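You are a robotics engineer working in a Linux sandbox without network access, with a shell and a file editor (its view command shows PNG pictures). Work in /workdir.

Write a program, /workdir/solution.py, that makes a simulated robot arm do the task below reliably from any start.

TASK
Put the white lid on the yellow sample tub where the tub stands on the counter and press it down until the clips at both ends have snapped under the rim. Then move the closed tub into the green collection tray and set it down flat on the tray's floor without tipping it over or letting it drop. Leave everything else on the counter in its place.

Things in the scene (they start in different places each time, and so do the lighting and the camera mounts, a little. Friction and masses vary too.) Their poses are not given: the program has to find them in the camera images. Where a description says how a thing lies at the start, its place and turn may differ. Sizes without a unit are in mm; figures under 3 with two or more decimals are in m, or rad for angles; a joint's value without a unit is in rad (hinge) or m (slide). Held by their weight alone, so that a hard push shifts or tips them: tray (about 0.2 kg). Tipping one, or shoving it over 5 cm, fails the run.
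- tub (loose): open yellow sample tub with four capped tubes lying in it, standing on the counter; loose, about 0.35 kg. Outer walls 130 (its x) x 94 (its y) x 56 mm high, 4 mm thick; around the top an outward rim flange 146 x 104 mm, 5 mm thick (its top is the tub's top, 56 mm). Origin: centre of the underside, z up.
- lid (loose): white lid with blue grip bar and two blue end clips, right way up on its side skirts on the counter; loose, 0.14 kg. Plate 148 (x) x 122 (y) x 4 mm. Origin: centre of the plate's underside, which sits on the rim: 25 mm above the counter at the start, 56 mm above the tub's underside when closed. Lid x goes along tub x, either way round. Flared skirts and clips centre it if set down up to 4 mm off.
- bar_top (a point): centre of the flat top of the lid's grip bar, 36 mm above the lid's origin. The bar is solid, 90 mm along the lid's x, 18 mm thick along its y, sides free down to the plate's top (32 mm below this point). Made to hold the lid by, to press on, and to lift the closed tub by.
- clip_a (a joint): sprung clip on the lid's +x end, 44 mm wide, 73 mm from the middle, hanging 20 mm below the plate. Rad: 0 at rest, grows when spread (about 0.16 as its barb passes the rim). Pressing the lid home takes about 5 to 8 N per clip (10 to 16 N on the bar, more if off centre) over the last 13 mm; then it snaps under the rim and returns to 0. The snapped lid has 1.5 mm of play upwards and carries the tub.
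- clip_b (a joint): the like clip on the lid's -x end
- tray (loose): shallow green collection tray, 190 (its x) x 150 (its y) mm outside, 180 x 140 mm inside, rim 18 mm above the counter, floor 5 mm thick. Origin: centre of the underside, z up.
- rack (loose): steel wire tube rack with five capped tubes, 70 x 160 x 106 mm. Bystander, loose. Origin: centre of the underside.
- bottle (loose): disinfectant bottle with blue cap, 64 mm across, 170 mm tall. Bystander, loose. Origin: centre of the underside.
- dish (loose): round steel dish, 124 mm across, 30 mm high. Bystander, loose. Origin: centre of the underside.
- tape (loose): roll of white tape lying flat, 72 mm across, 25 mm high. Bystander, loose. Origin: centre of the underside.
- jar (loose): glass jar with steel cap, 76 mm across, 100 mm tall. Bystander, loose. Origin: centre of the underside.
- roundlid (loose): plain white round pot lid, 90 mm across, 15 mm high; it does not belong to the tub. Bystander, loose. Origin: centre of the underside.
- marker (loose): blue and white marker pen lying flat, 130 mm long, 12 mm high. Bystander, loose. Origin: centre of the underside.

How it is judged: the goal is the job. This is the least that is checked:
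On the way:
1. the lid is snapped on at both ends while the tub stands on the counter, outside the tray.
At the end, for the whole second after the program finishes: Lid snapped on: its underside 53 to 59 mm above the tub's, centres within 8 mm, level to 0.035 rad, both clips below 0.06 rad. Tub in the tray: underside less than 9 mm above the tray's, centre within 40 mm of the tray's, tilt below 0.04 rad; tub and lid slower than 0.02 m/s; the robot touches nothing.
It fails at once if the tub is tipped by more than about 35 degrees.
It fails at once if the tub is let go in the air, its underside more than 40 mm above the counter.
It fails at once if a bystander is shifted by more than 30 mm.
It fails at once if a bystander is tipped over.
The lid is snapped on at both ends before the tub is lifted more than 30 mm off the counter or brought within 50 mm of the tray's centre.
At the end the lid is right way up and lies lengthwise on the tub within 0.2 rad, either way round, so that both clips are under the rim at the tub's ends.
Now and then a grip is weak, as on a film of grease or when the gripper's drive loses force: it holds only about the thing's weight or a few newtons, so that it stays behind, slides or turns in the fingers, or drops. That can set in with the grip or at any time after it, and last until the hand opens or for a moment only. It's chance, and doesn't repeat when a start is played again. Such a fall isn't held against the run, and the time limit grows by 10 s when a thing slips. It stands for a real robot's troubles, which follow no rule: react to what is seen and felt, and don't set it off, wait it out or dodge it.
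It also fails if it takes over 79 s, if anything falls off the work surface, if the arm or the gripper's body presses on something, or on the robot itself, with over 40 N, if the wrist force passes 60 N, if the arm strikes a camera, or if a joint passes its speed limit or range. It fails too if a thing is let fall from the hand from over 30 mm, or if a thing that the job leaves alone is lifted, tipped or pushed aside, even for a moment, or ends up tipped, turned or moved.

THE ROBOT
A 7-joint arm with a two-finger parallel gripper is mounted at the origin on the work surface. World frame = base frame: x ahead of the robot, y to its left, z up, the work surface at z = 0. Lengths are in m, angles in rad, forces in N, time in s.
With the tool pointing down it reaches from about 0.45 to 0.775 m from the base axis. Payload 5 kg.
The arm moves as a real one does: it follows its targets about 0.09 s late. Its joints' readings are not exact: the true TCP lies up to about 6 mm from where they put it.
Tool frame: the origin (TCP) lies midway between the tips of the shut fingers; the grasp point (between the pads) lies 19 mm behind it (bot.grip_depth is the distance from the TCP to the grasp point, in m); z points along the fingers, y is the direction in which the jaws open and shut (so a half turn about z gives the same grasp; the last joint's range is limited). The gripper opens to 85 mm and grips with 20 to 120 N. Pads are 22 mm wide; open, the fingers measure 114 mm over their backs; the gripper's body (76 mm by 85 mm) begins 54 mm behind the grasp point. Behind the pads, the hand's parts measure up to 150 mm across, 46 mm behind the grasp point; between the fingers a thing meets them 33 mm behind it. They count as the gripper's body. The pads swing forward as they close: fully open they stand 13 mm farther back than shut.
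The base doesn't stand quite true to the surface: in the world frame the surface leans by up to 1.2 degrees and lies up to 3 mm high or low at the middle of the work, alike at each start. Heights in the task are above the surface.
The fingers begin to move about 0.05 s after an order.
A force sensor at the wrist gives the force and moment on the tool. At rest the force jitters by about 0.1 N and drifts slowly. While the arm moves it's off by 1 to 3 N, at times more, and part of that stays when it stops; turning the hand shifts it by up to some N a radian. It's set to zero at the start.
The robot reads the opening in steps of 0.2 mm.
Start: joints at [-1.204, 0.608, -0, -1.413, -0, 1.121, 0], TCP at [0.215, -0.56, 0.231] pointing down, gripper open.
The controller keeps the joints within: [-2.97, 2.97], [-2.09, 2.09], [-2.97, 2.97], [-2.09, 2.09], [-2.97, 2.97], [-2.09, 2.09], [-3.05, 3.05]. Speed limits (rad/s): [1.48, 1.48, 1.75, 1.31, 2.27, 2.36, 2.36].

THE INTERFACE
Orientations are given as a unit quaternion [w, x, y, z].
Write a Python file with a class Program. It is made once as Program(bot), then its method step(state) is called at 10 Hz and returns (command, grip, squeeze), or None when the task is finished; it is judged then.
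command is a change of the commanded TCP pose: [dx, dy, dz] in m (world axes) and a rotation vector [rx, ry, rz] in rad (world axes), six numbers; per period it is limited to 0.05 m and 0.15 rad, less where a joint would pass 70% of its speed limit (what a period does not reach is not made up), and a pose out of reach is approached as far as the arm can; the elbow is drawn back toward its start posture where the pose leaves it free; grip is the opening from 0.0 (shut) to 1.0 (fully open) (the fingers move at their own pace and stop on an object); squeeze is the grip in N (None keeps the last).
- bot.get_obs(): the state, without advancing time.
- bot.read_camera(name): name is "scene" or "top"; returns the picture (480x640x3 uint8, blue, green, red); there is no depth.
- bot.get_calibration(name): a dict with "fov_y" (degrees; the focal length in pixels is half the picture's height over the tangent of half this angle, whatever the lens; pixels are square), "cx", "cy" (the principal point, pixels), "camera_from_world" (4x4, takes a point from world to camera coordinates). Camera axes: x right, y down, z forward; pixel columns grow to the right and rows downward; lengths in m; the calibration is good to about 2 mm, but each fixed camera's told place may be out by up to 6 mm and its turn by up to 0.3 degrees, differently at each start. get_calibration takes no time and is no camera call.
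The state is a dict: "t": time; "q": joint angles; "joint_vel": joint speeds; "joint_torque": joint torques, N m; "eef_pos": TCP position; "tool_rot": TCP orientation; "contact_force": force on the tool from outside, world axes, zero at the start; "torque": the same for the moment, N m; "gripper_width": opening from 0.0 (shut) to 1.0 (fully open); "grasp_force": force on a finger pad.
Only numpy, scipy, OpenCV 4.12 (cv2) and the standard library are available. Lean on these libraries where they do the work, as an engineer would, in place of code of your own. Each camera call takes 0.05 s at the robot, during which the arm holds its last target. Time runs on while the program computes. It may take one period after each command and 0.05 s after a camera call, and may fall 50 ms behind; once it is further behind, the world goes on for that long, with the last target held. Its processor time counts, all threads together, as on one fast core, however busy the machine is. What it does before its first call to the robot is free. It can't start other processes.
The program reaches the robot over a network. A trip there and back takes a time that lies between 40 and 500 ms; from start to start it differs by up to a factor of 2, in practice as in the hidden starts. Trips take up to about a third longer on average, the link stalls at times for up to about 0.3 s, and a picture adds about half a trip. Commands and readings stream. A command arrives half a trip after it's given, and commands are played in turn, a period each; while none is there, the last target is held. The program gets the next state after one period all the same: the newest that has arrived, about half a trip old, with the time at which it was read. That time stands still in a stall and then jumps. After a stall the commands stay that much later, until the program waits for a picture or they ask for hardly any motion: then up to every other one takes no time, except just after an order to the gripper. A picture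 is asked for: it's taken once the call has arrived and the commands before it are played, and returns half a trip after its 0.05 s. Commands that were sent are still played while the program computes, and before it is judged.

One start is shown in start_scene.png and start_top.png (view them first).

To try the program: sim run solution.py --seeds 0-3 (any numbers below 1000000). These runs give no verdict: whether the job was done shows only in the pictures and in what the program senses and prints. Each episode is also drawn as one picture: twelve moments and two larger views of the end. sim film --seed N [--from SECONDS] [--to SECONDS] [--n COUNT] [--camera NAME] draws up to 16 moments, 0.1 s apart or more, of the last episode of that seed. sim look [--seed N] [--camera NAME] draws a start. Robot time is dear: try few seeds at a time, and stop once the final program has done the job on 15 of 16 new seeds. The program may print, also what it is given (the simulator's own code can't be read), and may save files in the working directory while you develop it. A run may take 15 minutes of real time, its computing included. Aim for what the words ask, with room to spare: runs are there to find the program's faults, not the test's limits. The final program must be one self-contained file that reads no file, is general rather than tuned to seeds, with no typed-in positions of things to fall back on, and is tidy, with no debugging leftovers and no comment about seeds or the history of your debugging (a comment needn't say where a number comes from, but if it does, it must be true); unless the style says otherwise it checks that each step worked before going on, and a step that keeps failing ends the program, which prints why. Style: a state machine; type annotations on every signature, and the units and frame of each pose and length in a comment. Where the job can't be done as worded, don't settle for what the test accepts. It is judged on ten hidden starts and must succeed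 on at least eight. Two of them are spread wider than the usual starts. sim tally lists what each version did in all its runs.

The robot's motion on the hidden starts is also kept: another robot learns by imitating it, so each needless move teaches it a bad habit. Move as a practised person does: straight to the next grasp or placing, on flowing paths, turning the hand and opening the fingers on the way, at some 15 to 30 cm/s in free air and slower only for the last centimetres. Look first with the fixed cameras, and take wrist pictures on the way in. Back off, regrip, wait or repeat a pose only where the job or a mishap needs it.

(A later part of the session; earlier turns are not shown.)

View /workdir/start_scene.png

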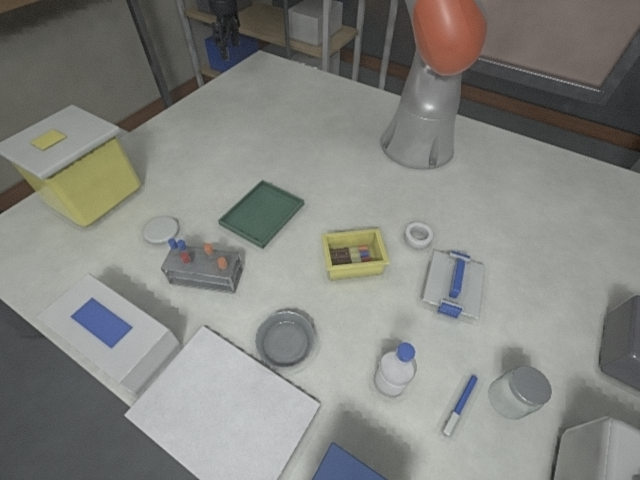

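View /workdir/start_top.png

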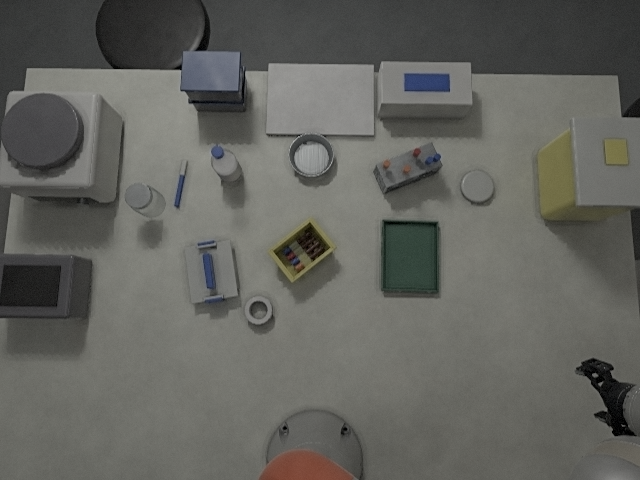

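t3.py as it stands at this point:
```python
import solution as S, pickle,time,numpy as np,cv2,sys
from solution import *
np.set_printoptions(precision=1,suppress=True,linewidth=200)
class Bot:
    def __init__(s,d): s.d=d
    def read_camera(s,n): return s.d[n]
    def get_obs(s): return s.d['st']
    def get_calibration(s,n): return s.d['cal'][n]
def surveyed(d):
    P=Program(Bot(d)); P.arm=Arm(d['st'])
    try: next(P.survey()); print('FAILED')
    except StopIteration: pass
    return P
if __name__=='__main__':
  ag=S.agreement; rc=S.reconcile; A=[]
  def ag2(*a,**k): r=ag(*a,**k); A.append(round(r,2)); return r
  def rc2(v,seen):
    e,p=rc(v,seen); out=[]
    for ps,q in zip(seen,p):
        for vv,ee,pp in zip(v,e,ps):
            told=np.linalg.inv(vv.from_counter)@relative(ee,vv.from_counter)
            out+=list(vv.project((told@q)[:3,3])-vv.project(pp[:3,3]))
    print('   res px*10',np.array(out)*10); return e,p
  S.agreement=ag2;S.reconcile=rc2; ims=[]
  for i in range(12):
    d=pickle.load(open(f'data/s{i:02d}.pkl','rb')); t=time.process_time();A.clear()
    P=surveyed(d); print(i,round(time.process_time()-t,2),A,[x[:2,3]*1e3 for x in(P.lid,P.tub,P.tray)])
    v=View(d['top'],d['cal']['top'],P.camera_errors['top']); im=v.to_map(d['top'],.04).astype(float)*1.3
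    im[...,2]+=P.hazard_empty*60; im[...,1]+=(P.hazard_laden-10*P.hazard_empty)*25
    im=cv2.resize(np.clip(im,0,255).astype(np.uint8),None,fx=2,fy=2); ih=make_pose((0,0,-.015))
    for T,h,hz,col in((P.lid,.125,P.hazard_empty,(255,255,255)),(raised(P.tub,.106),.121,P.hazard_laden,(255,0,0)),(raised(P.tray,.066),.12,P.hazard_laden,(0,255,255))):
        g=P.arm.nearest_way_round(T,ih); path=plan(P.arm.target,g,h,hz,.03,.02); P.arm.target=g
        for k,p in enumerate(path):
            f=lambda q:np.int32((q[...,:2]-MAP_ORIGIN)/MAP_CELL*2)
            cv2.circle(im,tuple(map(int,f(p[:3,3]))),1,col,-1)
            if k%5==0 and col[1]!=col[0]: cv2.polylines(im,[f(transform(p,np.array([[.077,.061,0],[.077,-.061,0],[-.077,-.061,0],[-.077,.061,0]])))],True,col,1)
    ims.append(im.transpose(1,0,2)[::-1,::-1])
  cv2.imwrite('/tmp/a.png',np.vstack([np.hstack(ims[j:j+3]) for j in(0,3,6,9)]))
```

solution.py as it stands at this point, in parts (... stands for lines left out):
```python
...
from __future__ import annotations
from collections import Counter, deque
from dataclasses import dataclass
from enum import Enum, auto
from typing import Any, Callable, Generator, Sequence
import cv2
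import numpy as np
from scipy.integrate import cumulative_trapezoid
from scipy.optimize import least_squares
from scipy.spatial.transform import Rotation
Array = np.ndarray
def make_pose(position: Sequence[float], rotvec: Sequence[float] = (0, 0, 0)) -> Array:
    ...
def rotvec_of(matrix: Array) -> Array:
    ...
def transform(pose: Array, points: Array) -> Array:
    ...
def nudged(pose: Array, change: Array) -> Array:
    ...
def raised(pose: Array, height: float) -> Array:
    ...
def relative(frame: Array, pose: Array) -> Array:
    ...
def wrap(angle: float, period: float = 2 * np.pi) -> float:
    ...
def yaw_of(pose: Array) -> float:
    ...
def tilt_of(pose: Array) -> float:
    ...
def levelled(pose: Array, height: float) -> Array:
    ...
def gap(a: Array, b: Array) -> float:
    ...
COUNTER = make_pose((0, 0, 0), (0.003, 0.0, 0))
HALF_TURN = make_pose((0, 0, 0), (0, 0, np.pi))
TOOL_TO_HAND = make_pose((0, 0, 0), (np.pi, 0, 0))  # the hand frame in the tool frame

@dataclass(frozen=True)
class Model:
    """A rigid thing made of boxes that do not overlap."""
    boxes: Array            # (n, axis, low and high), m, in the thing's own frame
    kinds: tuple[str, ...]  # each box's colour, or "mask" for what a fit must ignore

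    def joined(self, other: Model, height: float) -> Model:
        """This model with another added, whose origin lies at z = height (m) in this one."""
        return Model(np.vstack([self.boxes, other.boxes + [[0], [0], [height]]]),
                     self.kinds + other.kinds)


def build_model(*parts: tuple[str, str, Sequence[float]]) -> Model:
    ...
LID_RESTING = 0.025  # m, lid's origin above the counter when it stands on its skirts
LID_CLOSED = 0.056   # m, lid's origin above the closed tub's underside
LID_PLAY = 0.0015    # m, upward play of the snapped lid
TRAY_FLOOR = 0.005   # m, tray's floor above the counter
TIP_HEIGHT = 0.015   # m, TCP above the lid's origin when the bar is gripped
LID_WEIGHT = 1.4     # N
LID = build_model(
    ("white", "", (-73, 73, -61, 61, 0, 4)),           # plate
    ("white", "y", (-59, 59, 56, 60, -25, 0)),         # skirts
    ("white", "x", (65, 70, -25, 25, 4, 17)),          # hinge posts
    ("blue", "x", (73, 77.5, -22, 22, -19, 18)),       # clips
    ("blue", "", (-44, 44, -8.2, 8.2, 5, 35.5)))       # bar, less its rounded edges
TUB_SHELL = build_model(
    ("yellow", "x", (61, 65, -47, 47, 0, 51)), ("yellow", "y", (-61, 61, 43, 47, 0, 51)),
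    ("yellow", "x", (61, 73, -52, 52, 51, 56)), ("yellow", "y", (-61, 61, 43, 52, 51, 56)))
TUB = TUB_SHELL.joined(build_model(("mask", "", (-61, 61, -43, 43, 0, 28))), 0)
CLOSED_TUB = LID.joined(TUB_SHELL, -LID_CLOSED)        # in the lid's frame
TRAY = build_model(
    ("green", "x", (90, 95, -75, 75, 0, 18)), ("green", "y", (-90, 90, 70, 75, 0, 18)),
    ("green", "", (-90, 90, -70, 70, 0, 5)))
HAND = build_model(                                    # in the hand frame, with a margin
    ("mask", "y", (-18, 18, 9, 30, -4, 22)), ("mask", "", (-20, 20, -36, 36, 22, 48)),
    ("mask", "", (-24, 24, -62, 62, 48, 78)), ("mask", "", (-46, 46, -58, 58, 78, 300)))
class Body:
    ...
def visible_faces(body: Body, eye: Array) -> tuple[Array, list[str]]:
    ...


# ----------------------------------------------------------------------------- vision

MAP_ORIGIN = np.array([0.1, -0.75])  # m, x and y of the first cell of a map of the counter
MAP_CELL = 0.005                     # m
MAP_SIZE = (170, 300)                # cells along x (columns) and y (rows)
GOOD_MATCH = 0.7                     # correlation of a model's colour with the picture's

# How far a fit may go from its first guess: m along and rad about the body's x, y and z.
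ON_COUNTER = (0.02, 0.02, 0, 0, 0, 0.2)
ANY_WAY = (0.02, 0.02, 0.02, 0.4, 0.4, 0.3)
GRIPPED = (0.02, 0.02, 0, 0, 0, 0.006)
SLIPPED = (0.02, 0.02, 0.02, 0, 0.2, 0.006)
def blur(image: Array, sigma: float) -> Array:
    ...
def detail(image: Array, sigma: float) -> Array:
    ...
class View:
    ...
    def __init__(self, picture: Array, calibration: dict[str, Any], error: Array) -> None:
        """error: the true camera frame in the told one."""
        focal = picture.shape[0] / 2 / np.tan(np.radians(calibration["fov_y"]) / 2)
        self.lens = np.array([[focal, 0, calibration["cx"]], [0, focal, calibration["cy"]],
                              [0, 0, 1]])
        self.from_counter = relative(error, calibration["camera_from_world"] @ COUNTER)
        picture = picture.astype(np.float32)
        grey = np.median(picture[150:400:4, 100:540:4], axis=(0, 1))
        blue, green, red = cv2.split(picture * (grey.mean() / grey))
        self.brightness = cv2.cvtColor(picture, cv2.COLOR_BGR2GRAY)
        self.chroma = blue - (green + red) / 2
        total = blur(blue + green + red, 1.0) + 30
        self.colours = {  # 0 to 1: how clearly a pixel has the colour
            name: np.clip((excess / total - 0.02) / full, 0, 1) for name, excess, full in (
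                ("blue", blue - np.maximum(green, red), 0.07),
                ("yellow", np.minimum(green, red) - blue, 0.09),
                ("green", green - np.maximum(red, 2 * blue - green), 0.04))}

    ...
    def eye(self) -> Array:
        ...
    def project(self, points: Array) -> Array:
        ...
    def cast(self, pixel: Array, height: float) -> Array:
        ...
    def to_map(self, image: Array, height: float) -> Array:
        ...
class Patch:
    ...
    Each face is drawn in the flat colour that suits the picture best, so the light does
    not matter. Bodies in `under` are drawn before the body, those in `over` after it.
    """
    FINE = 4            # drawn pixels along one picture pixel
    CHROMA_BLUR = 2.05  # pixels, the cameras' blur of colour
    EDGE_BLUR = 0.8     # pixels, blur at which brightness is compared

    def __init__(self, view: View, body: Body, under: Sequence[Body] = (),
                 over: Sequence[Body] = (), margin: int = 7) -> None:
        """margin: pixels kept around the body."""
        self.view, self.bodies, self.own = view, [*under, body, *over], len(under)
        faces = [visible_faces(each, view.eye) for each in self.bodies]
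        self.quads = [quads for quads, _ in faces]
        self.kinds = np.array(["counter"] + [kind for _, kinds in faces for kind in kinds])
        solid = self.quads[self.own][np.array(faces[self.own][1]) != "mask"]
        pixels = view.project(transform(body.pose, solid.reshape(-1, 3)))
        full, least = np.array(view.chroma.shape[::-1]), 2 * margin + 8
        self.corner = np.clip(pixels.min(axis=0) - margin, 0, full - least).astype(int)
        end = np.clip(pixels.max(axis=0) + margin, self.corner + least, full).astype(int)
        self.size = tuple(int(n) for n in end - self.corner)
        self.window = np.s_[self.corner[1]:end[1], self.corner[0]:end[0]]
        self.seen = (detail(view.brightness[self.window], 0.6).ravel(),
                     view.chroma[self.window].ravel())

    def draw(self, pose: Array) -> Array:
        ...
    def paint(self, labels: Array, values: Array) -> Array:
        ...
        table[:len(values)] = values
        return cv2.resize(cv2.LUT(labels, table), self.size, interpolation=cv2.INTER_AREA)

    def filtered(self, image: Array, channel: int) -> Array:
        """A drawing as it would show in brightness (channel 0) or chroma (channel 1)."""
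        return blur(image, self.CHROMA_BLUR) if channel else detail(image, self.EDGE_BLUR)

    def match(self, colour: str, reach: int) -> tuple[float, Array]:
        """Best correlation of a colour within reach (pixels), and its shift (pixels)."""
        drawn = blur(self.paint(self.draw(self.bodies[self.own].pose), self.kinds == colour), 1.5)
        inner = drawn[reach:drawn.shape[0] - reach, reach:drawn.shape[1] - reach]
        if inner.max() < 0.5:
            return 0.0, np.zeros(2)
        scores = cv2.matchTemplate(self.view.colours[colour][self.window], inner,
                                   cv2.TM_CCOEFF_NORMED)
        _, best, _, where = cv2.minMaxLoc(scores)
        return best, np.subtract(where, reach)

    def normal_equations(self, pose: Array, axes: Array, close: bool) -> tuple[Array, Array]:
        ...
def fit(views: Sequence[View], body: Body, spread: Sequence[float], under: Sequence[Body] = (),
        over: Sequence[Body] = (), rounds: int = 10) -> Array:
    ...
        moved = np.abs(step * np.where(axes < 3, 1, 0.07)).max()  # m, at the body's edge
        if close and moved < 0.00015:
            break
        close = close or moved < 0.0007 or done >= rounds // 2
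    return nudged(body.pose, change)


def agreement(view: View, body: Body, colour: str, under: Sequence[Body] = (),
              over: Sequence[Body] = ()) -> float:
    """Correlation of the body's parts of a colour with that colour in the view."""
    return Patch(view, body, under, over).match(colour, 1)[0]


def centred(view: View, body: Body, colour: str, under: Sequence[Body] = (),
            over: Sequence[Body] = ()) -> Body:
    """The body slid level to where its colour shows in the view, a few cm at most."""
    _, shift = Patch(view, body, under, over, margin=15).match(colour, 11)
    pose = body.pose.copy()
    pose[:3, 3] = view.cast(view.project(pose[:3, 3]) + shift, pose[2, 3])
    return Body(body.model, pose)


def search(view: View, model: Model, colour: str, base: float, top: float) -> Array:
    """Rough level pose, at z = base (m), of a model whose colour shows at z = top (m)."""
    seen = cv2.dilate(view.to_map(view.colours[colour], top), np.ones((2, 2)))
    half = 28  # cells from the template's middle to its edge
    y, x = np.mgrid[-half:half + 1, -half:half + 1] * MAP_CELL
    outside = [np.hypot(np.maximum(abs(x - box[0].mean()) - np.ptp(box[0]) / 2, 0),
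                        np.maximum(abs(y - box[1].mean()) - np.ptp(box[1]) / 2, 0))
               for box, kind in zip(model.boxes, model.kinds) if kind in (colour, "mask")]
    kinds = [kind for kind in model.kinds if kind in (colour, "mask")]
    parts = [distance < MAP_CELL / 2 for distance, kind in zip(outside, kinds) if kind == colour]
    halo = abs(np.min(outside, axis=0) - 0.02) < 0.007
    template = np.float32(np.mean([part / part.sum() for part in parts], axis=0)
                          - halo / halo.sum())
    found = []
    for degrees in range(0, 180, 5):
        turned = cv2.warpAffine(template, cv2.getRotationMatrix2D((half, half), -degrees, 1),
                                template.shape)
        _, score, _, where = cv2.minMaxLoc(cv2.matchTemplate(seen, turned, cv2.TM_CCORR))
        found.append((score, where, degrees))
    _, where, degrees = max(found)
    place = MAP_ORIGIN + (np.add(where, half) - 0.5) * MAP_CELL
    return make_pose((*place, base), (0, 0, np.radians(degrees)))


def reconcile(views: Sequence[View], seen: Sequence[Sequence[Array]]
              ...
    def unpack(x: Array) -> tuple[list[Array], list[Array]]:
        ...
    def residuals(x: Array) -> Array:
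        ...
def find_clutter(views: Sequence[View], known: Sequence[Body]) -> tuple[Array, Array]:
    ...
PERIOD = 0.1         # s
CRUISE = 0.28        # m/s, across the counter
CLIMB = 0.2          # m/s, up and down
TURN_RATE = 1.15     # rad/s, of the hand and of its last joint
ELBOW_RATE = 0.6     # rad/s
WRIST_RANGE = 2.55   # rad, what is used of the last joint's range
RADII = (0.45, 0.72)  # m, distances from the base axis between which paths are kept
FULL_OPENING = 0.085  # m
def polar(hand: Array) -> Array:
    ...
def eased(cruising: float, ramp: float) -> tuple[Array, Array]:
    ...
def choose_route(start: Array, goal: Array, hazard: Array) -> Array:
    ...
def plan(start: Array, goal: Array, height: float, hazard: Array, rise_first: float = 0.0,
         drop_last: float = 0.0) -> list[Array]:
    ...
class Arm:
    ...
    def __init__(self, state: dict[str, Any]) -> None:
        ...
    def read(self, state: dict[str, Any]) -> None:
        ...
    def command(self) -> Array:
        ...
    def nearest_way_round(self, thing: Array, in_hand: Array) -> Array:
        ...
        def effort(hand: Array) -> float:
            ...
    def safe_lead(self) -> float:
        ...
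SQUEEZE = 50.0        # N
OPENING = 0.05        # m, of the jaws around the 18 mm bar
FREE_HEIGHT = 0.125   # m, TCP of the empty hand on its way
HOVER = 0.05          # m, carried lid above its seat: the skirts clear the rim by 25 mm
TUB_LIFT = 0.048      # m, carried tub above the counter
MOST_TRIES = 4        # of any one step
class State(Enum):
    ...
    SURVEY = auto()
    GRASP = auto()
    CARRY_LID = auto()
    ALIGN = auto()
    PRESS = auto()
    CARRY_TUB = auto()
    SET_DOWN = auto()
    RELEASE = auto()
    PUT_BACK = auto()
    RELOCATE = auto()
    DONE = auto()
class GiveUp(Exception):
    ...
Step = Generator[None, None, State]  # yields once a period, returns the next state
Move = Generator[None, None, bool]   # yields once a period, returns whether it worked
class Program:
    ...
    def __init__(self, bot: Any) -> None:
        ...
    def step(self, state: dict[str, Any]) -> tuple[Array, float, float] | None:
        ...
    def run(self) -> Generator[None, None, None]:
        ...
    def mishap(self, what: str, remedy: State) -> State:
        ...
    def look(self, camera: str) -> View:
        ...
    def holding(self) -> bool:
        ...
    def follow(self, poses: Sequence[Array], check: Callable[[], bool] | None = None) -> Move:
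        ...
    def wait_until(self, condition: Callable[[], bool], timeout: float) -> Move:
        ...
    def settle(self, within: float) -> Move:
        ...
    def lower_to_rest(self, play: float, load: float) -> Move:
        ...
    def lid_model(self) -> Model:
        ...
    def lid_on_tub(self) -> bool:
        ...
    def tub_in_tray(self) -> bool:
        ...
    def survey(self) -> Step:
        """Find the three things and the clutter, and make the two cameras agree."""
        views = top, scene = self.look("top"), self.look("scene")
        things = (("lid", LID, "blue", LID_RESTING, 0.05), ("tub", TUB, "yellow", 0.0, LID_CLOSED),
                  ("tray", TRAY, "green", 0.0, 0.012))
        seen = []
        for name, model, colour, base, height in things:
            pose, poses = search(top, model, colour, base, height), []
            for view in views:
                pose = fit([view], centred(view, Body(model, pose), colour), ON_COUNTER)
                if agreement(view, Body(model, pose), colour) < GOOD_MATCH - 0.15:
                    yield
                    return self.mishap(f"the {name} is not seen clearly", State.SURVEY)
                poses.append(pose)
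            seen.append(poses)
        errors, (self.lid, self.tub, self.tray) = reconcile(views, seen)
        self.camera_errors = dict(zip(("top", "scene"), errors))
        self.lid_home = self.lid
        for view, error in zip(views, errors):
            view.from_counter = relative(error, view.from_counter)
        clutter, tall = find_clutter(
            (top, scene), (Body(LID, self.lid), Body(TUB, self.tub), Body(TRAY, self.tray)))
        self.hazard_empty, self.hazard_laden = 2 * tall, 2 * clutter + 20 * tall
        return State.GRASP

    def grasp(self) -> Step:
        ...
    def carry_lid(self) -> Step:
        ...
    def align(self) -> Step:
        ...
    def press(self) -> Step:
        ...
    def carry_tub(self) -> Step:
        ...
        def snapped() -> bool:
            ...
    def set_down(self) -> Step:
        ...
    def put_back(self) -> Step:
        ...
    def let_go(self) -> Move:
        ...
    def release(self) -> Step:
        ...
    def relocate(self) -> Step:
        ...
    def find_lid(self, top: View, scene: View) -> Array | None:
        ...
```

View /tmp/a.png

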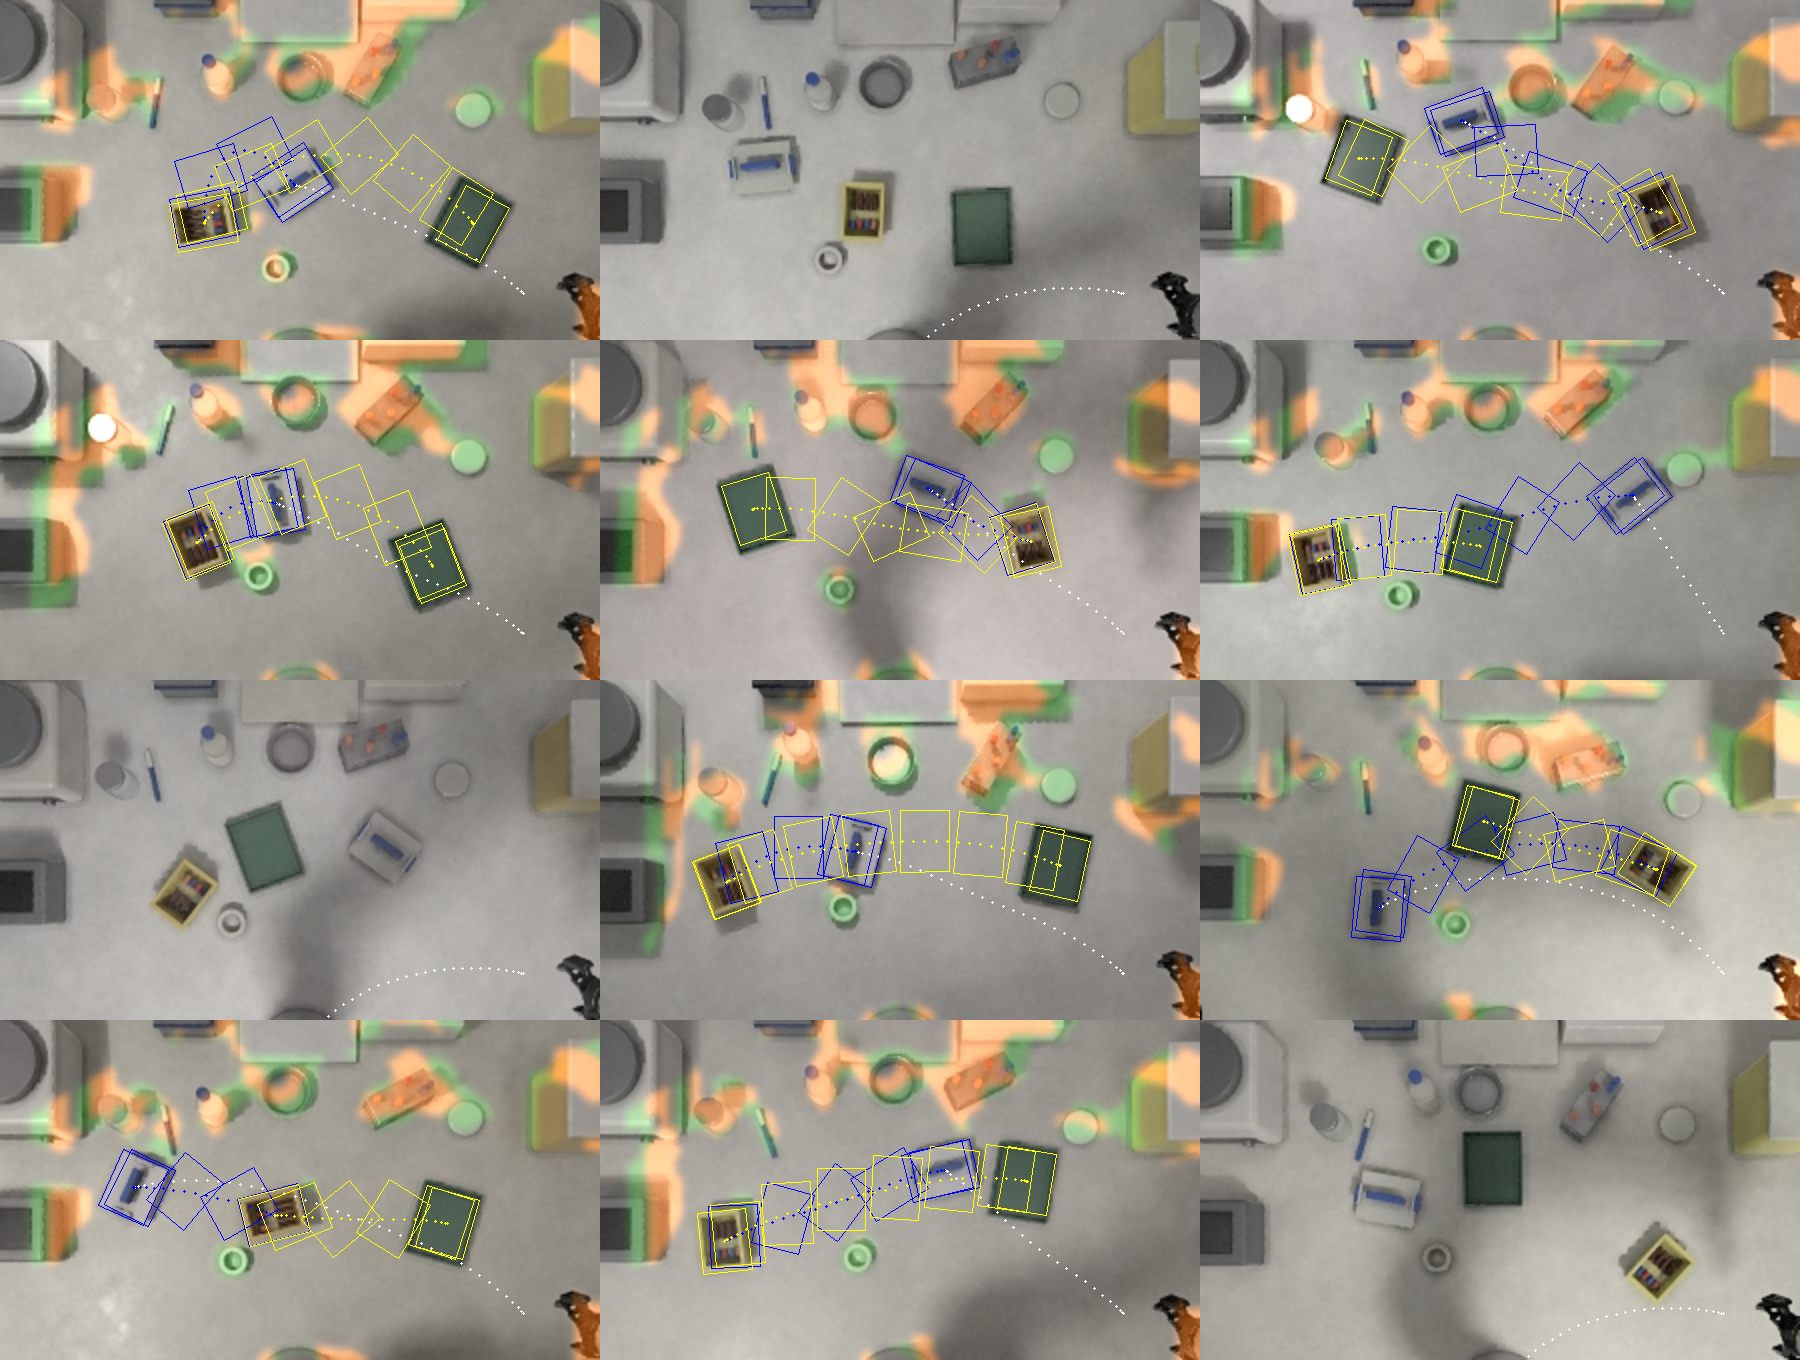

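```bash
cd /workdir; python3 - <<'E'
import re
s=open('solution.py').read()
s=s.replace('''    def joined(self''','''    @property
    def colour(self) -> str:
        """The colour by which the thing is recognised."""
        return next(kind for kind in self.kinds if kind not in ("white", "mask"))

    def joined(self''')
s=s.replace('''        self.chroma = blue - (green + red) / 2
''','''        blueness = blue - (green + red) / 2
        self.chroma = {"blue": blueness, "yellow": blueness, "green": 1.5 * (green - red)}
''')
s=s.replace('green - np.maximum(red, 2 * blue - green), 0.04)','green - red - 2 * np.maximum(blue - green, 0), 0.05)')
s=s.replace("np.array(view.chroma.shape","np.array(view.brightness.shape").replace("view.chroma[self.window]","view.chroma[self.colour][self.window]")
s=s.replace("        faces = [visible_faces(each","        self.colour = body.model.colour\n        faces = [visible_faces(each")
a=s.index("    def match(");b=s.index("        _, best, _, where")
s=s[:a]+'''    def match(self, reach: int) -> tuple[float, Array]:
        """Best correlation of the body's colour within reach (pixels), and its shift (pixels)."""
        labels, inner = self.draw(self.bodies[self.own].pose), np.s_[reach:-reach, reach:-reach]
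        drawn = blur(self.paint(labels, self.kinds == self.colour), 1.5)[inner]
        shown = np.float32(self.paint(labels, self.kinds == "mask")[inner] < 0.5)
        if (drawn * shown).sum() < 20:
            return 0.0, np.zeros(2)
        scores = cv2.matchTemplate(self.view.colours[self.colour][self.window], drawn,
                                   cv2.TM_CCOEFF_NORMED, mask=shown)
        scores[~(abs(scores) <= 1)] = 0  # where the picture has none of the colour
'''+s[b:]
s=s.replace("body: Body, colour: str, under","body: Body, under").replace(".match(colour, ",".match(")
s=s.replace("the body's parts of a colour with that colour in the view","the body's coloured parts with that colour in the view")
s=s.replace("model: Model, colour: str, base","model: Model, base").replace("    seen = cv2.dilate(view.to_map","    colour = model.colour\n    seen = cv2.dilate(view.to_map")
a=s.index("class Program")
t=s[a:]
t=re.sub(r', "(blue|yellow|green)"','',t).replace("name, model, colour, base","name, model, base").replace(", colour","").replace("GOOD_MATCH - 0.15","GOOD_MATCH")
t=t.replace('''0.05), ("tub", TUB, 0.0, LID_CLOSED),''','''0.05), ("tub", TUB, 0.0, LID_CLOSED),''')
open('solution.py','w').write(s[:a]+t)
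E
OPENBLAS_NUM_THREADS=1 python3 t3.py
cat > t4.py <<'E'
from t3 import *
def wire(v,bodies,c,R=(52,42),Z=9):
    pass
ims=[]
for i in (2,4,10,0):
    d=pickle.load(open(f'data/s{i:02d}.pkl','rb')); P=surveyed(d)
    for n,(m,p) in (('scene',(LID,P.lid)),('scene',(TUB,P.tub))):
        v=View(d[n],d['cal'][n],P.camera_errors[n]); p=fit([v],Body(m,p),ON_COUNTER)
        c=np.int32(v.project(raised(p,.015)[:3,3]))-[48,38]; Z=9
        im=cv2.resize(d[n][c[1]:c[1]+76,c[0]:c[0]+96],None,fx=Z,fy=Z,interpolation=cv2.INTER_CUBIC)
        pa=Patch(v,Body(m,p))
        q,k=visible_faces(Body(m,p),v.eye)
        for pt in v.project(transform(p,q)).reshape(-1,2): cv2.circle(im,tuple(map(int,(pt-c+.5)*Z)),2,(0,0,255),-1)
        ims.append(im)
cv2.imwrite('/tmp/b.png',np.vstack([np.hstack(ims[j:j+2]) for j in(0,2,4)]))
E
python3 t4.py
```

View /tmp/b.png

```text
   res px*10 [ 1.6 -3.7  3.5 -3.  -0.2  2.2 -1.   3.  -1.3  0.8 -1.4  0.1]
0 0.2 [0.97, 0.97, 0.95, 0.97, 0.96, 0.93] [array([485.2,  11.1]), array([391.1, 238.2]), array([ 389.2, -439.3])]
   res px*10 [ 1.6 -0.6  2.1 -0.4 -3.   3.5 -3.6  2.7  0.7 -2.6  2.3 -3.1]
1 0.21 [0.97, 0.94, 0.95, 0.97, 0.97, 0.93] [array([533.8, 338.6]), array([419.4,  84.3]), array([ 385.4, -215.2])]
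   res px*10 [ 0.7 -2.2  1.5 -1.6 -0.7  0.6 -0.8  0.1  0.2  1.4 -0.1  1.4]
2 0.21 [0.97, 0.97, 0.97, 0.97, 0.84, 0.97] [array([649.1,  96.6]), array([ 418.2, -402.3]), array([554.9, 351.9])]
   res px*10 [-0.8 -0.8 -0.2 -1.3  1.   0.8  0.7  1.1 -0.1 -0.  -0.1 -0.3]
3 0.19 [0.98, 0.97, 0.93, 0.97, 0.98, 0.97] [array([541.3,  60.3]), array([442.9, 257.6]), array([ 385.2, -332.5])]
   res px*10 [-0.6 -4.   1.4 -4.1  0.5  1.5  0.2  2.6 -0.2  2.4 -0.8  2.2]
4 0.19 [0.97, 0.94, 0.94, 0.95, 0.97, 0.91] [array([579.1, -68.9]), array([ 445.6, -327.5]), array([527.7, 367.8])]
   res px*10 [ 1.8 -1.7  2.5  0.3  1.4  0.8  0.7  1.  -4.2  0.9 -3.8 -1. ]
5 0.19 [0.98, 0.97, 0.93, 0.97, 0.98, 0.97] [array([ 560. , -332.9]), array([399.3, 454.3]), array([434.5,  48.6])]
   res px*10 [ 0.2 -0.5  0.5 -0.5 -0.7  0.8 -0.7  0.8  0.7 -0.1  0.8  0.1]
6 0.22 [0.96, 0.98, 0.95, 0.92, 0.96, 0.78] [array([ 532.3, -216.3]), array([413.9, 285.2]), array([536. ,  89.7])]
   res px*10 [-0.2 -1.5  0.3 -1.5 -0.1  0.8 -0.6  0.8  0.4  0.5  0.2  1.1]
7 0.2 [0.97, 0.99, 0.95, 0.98, 0.96, 0.94] [array([520.4, 112.5]), array([444., 434.]), array([ 485.2, -401.4])]
   res px*10 [ 3.   2.8  1.3  3.1 -0.3  3.6 -1.7  3.8 -2.8 -5.5 -0.2 -7.1]
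8 0.22 [0.97, 0.95, 0.96, 0.95, 0.97, 0.9] [array([382.1, 305.9]), array([ 480.4, -389.8]), array([602.8,  44. ])]
   res px*10 [ 0.3 -1.2  0.7 -0.7 -0.3  2.4 -1.3  2.8 -0.  -1.7  1.1 -1.9]
9 0.19 [0.95, 0.98, 0.93, 0.96, 0.96, 0.95] [array([530.9, 415.7]), array([461.3,  63.7]), array([ 442.5, -369.5])]
   res px*10 [-0.3 -3.8  1.5 -4.2  0.4  1.2 -0.   1.3  0.1  2.6 -1.   2.7]
10 0.21 [0.98, 0.97, 0.95, 0.95, 0.95, 0.92] [array([ 574.2, -112.3]), array([396.5, 438.2]), array([ 547.5, -317.9])]
FAILED
11 0.16 [0.97, 0.97, 0.97, 0.98, 0.95, 0.63] [array([0., 0.]), array([0., 0.]), array([0., 0.])]
```

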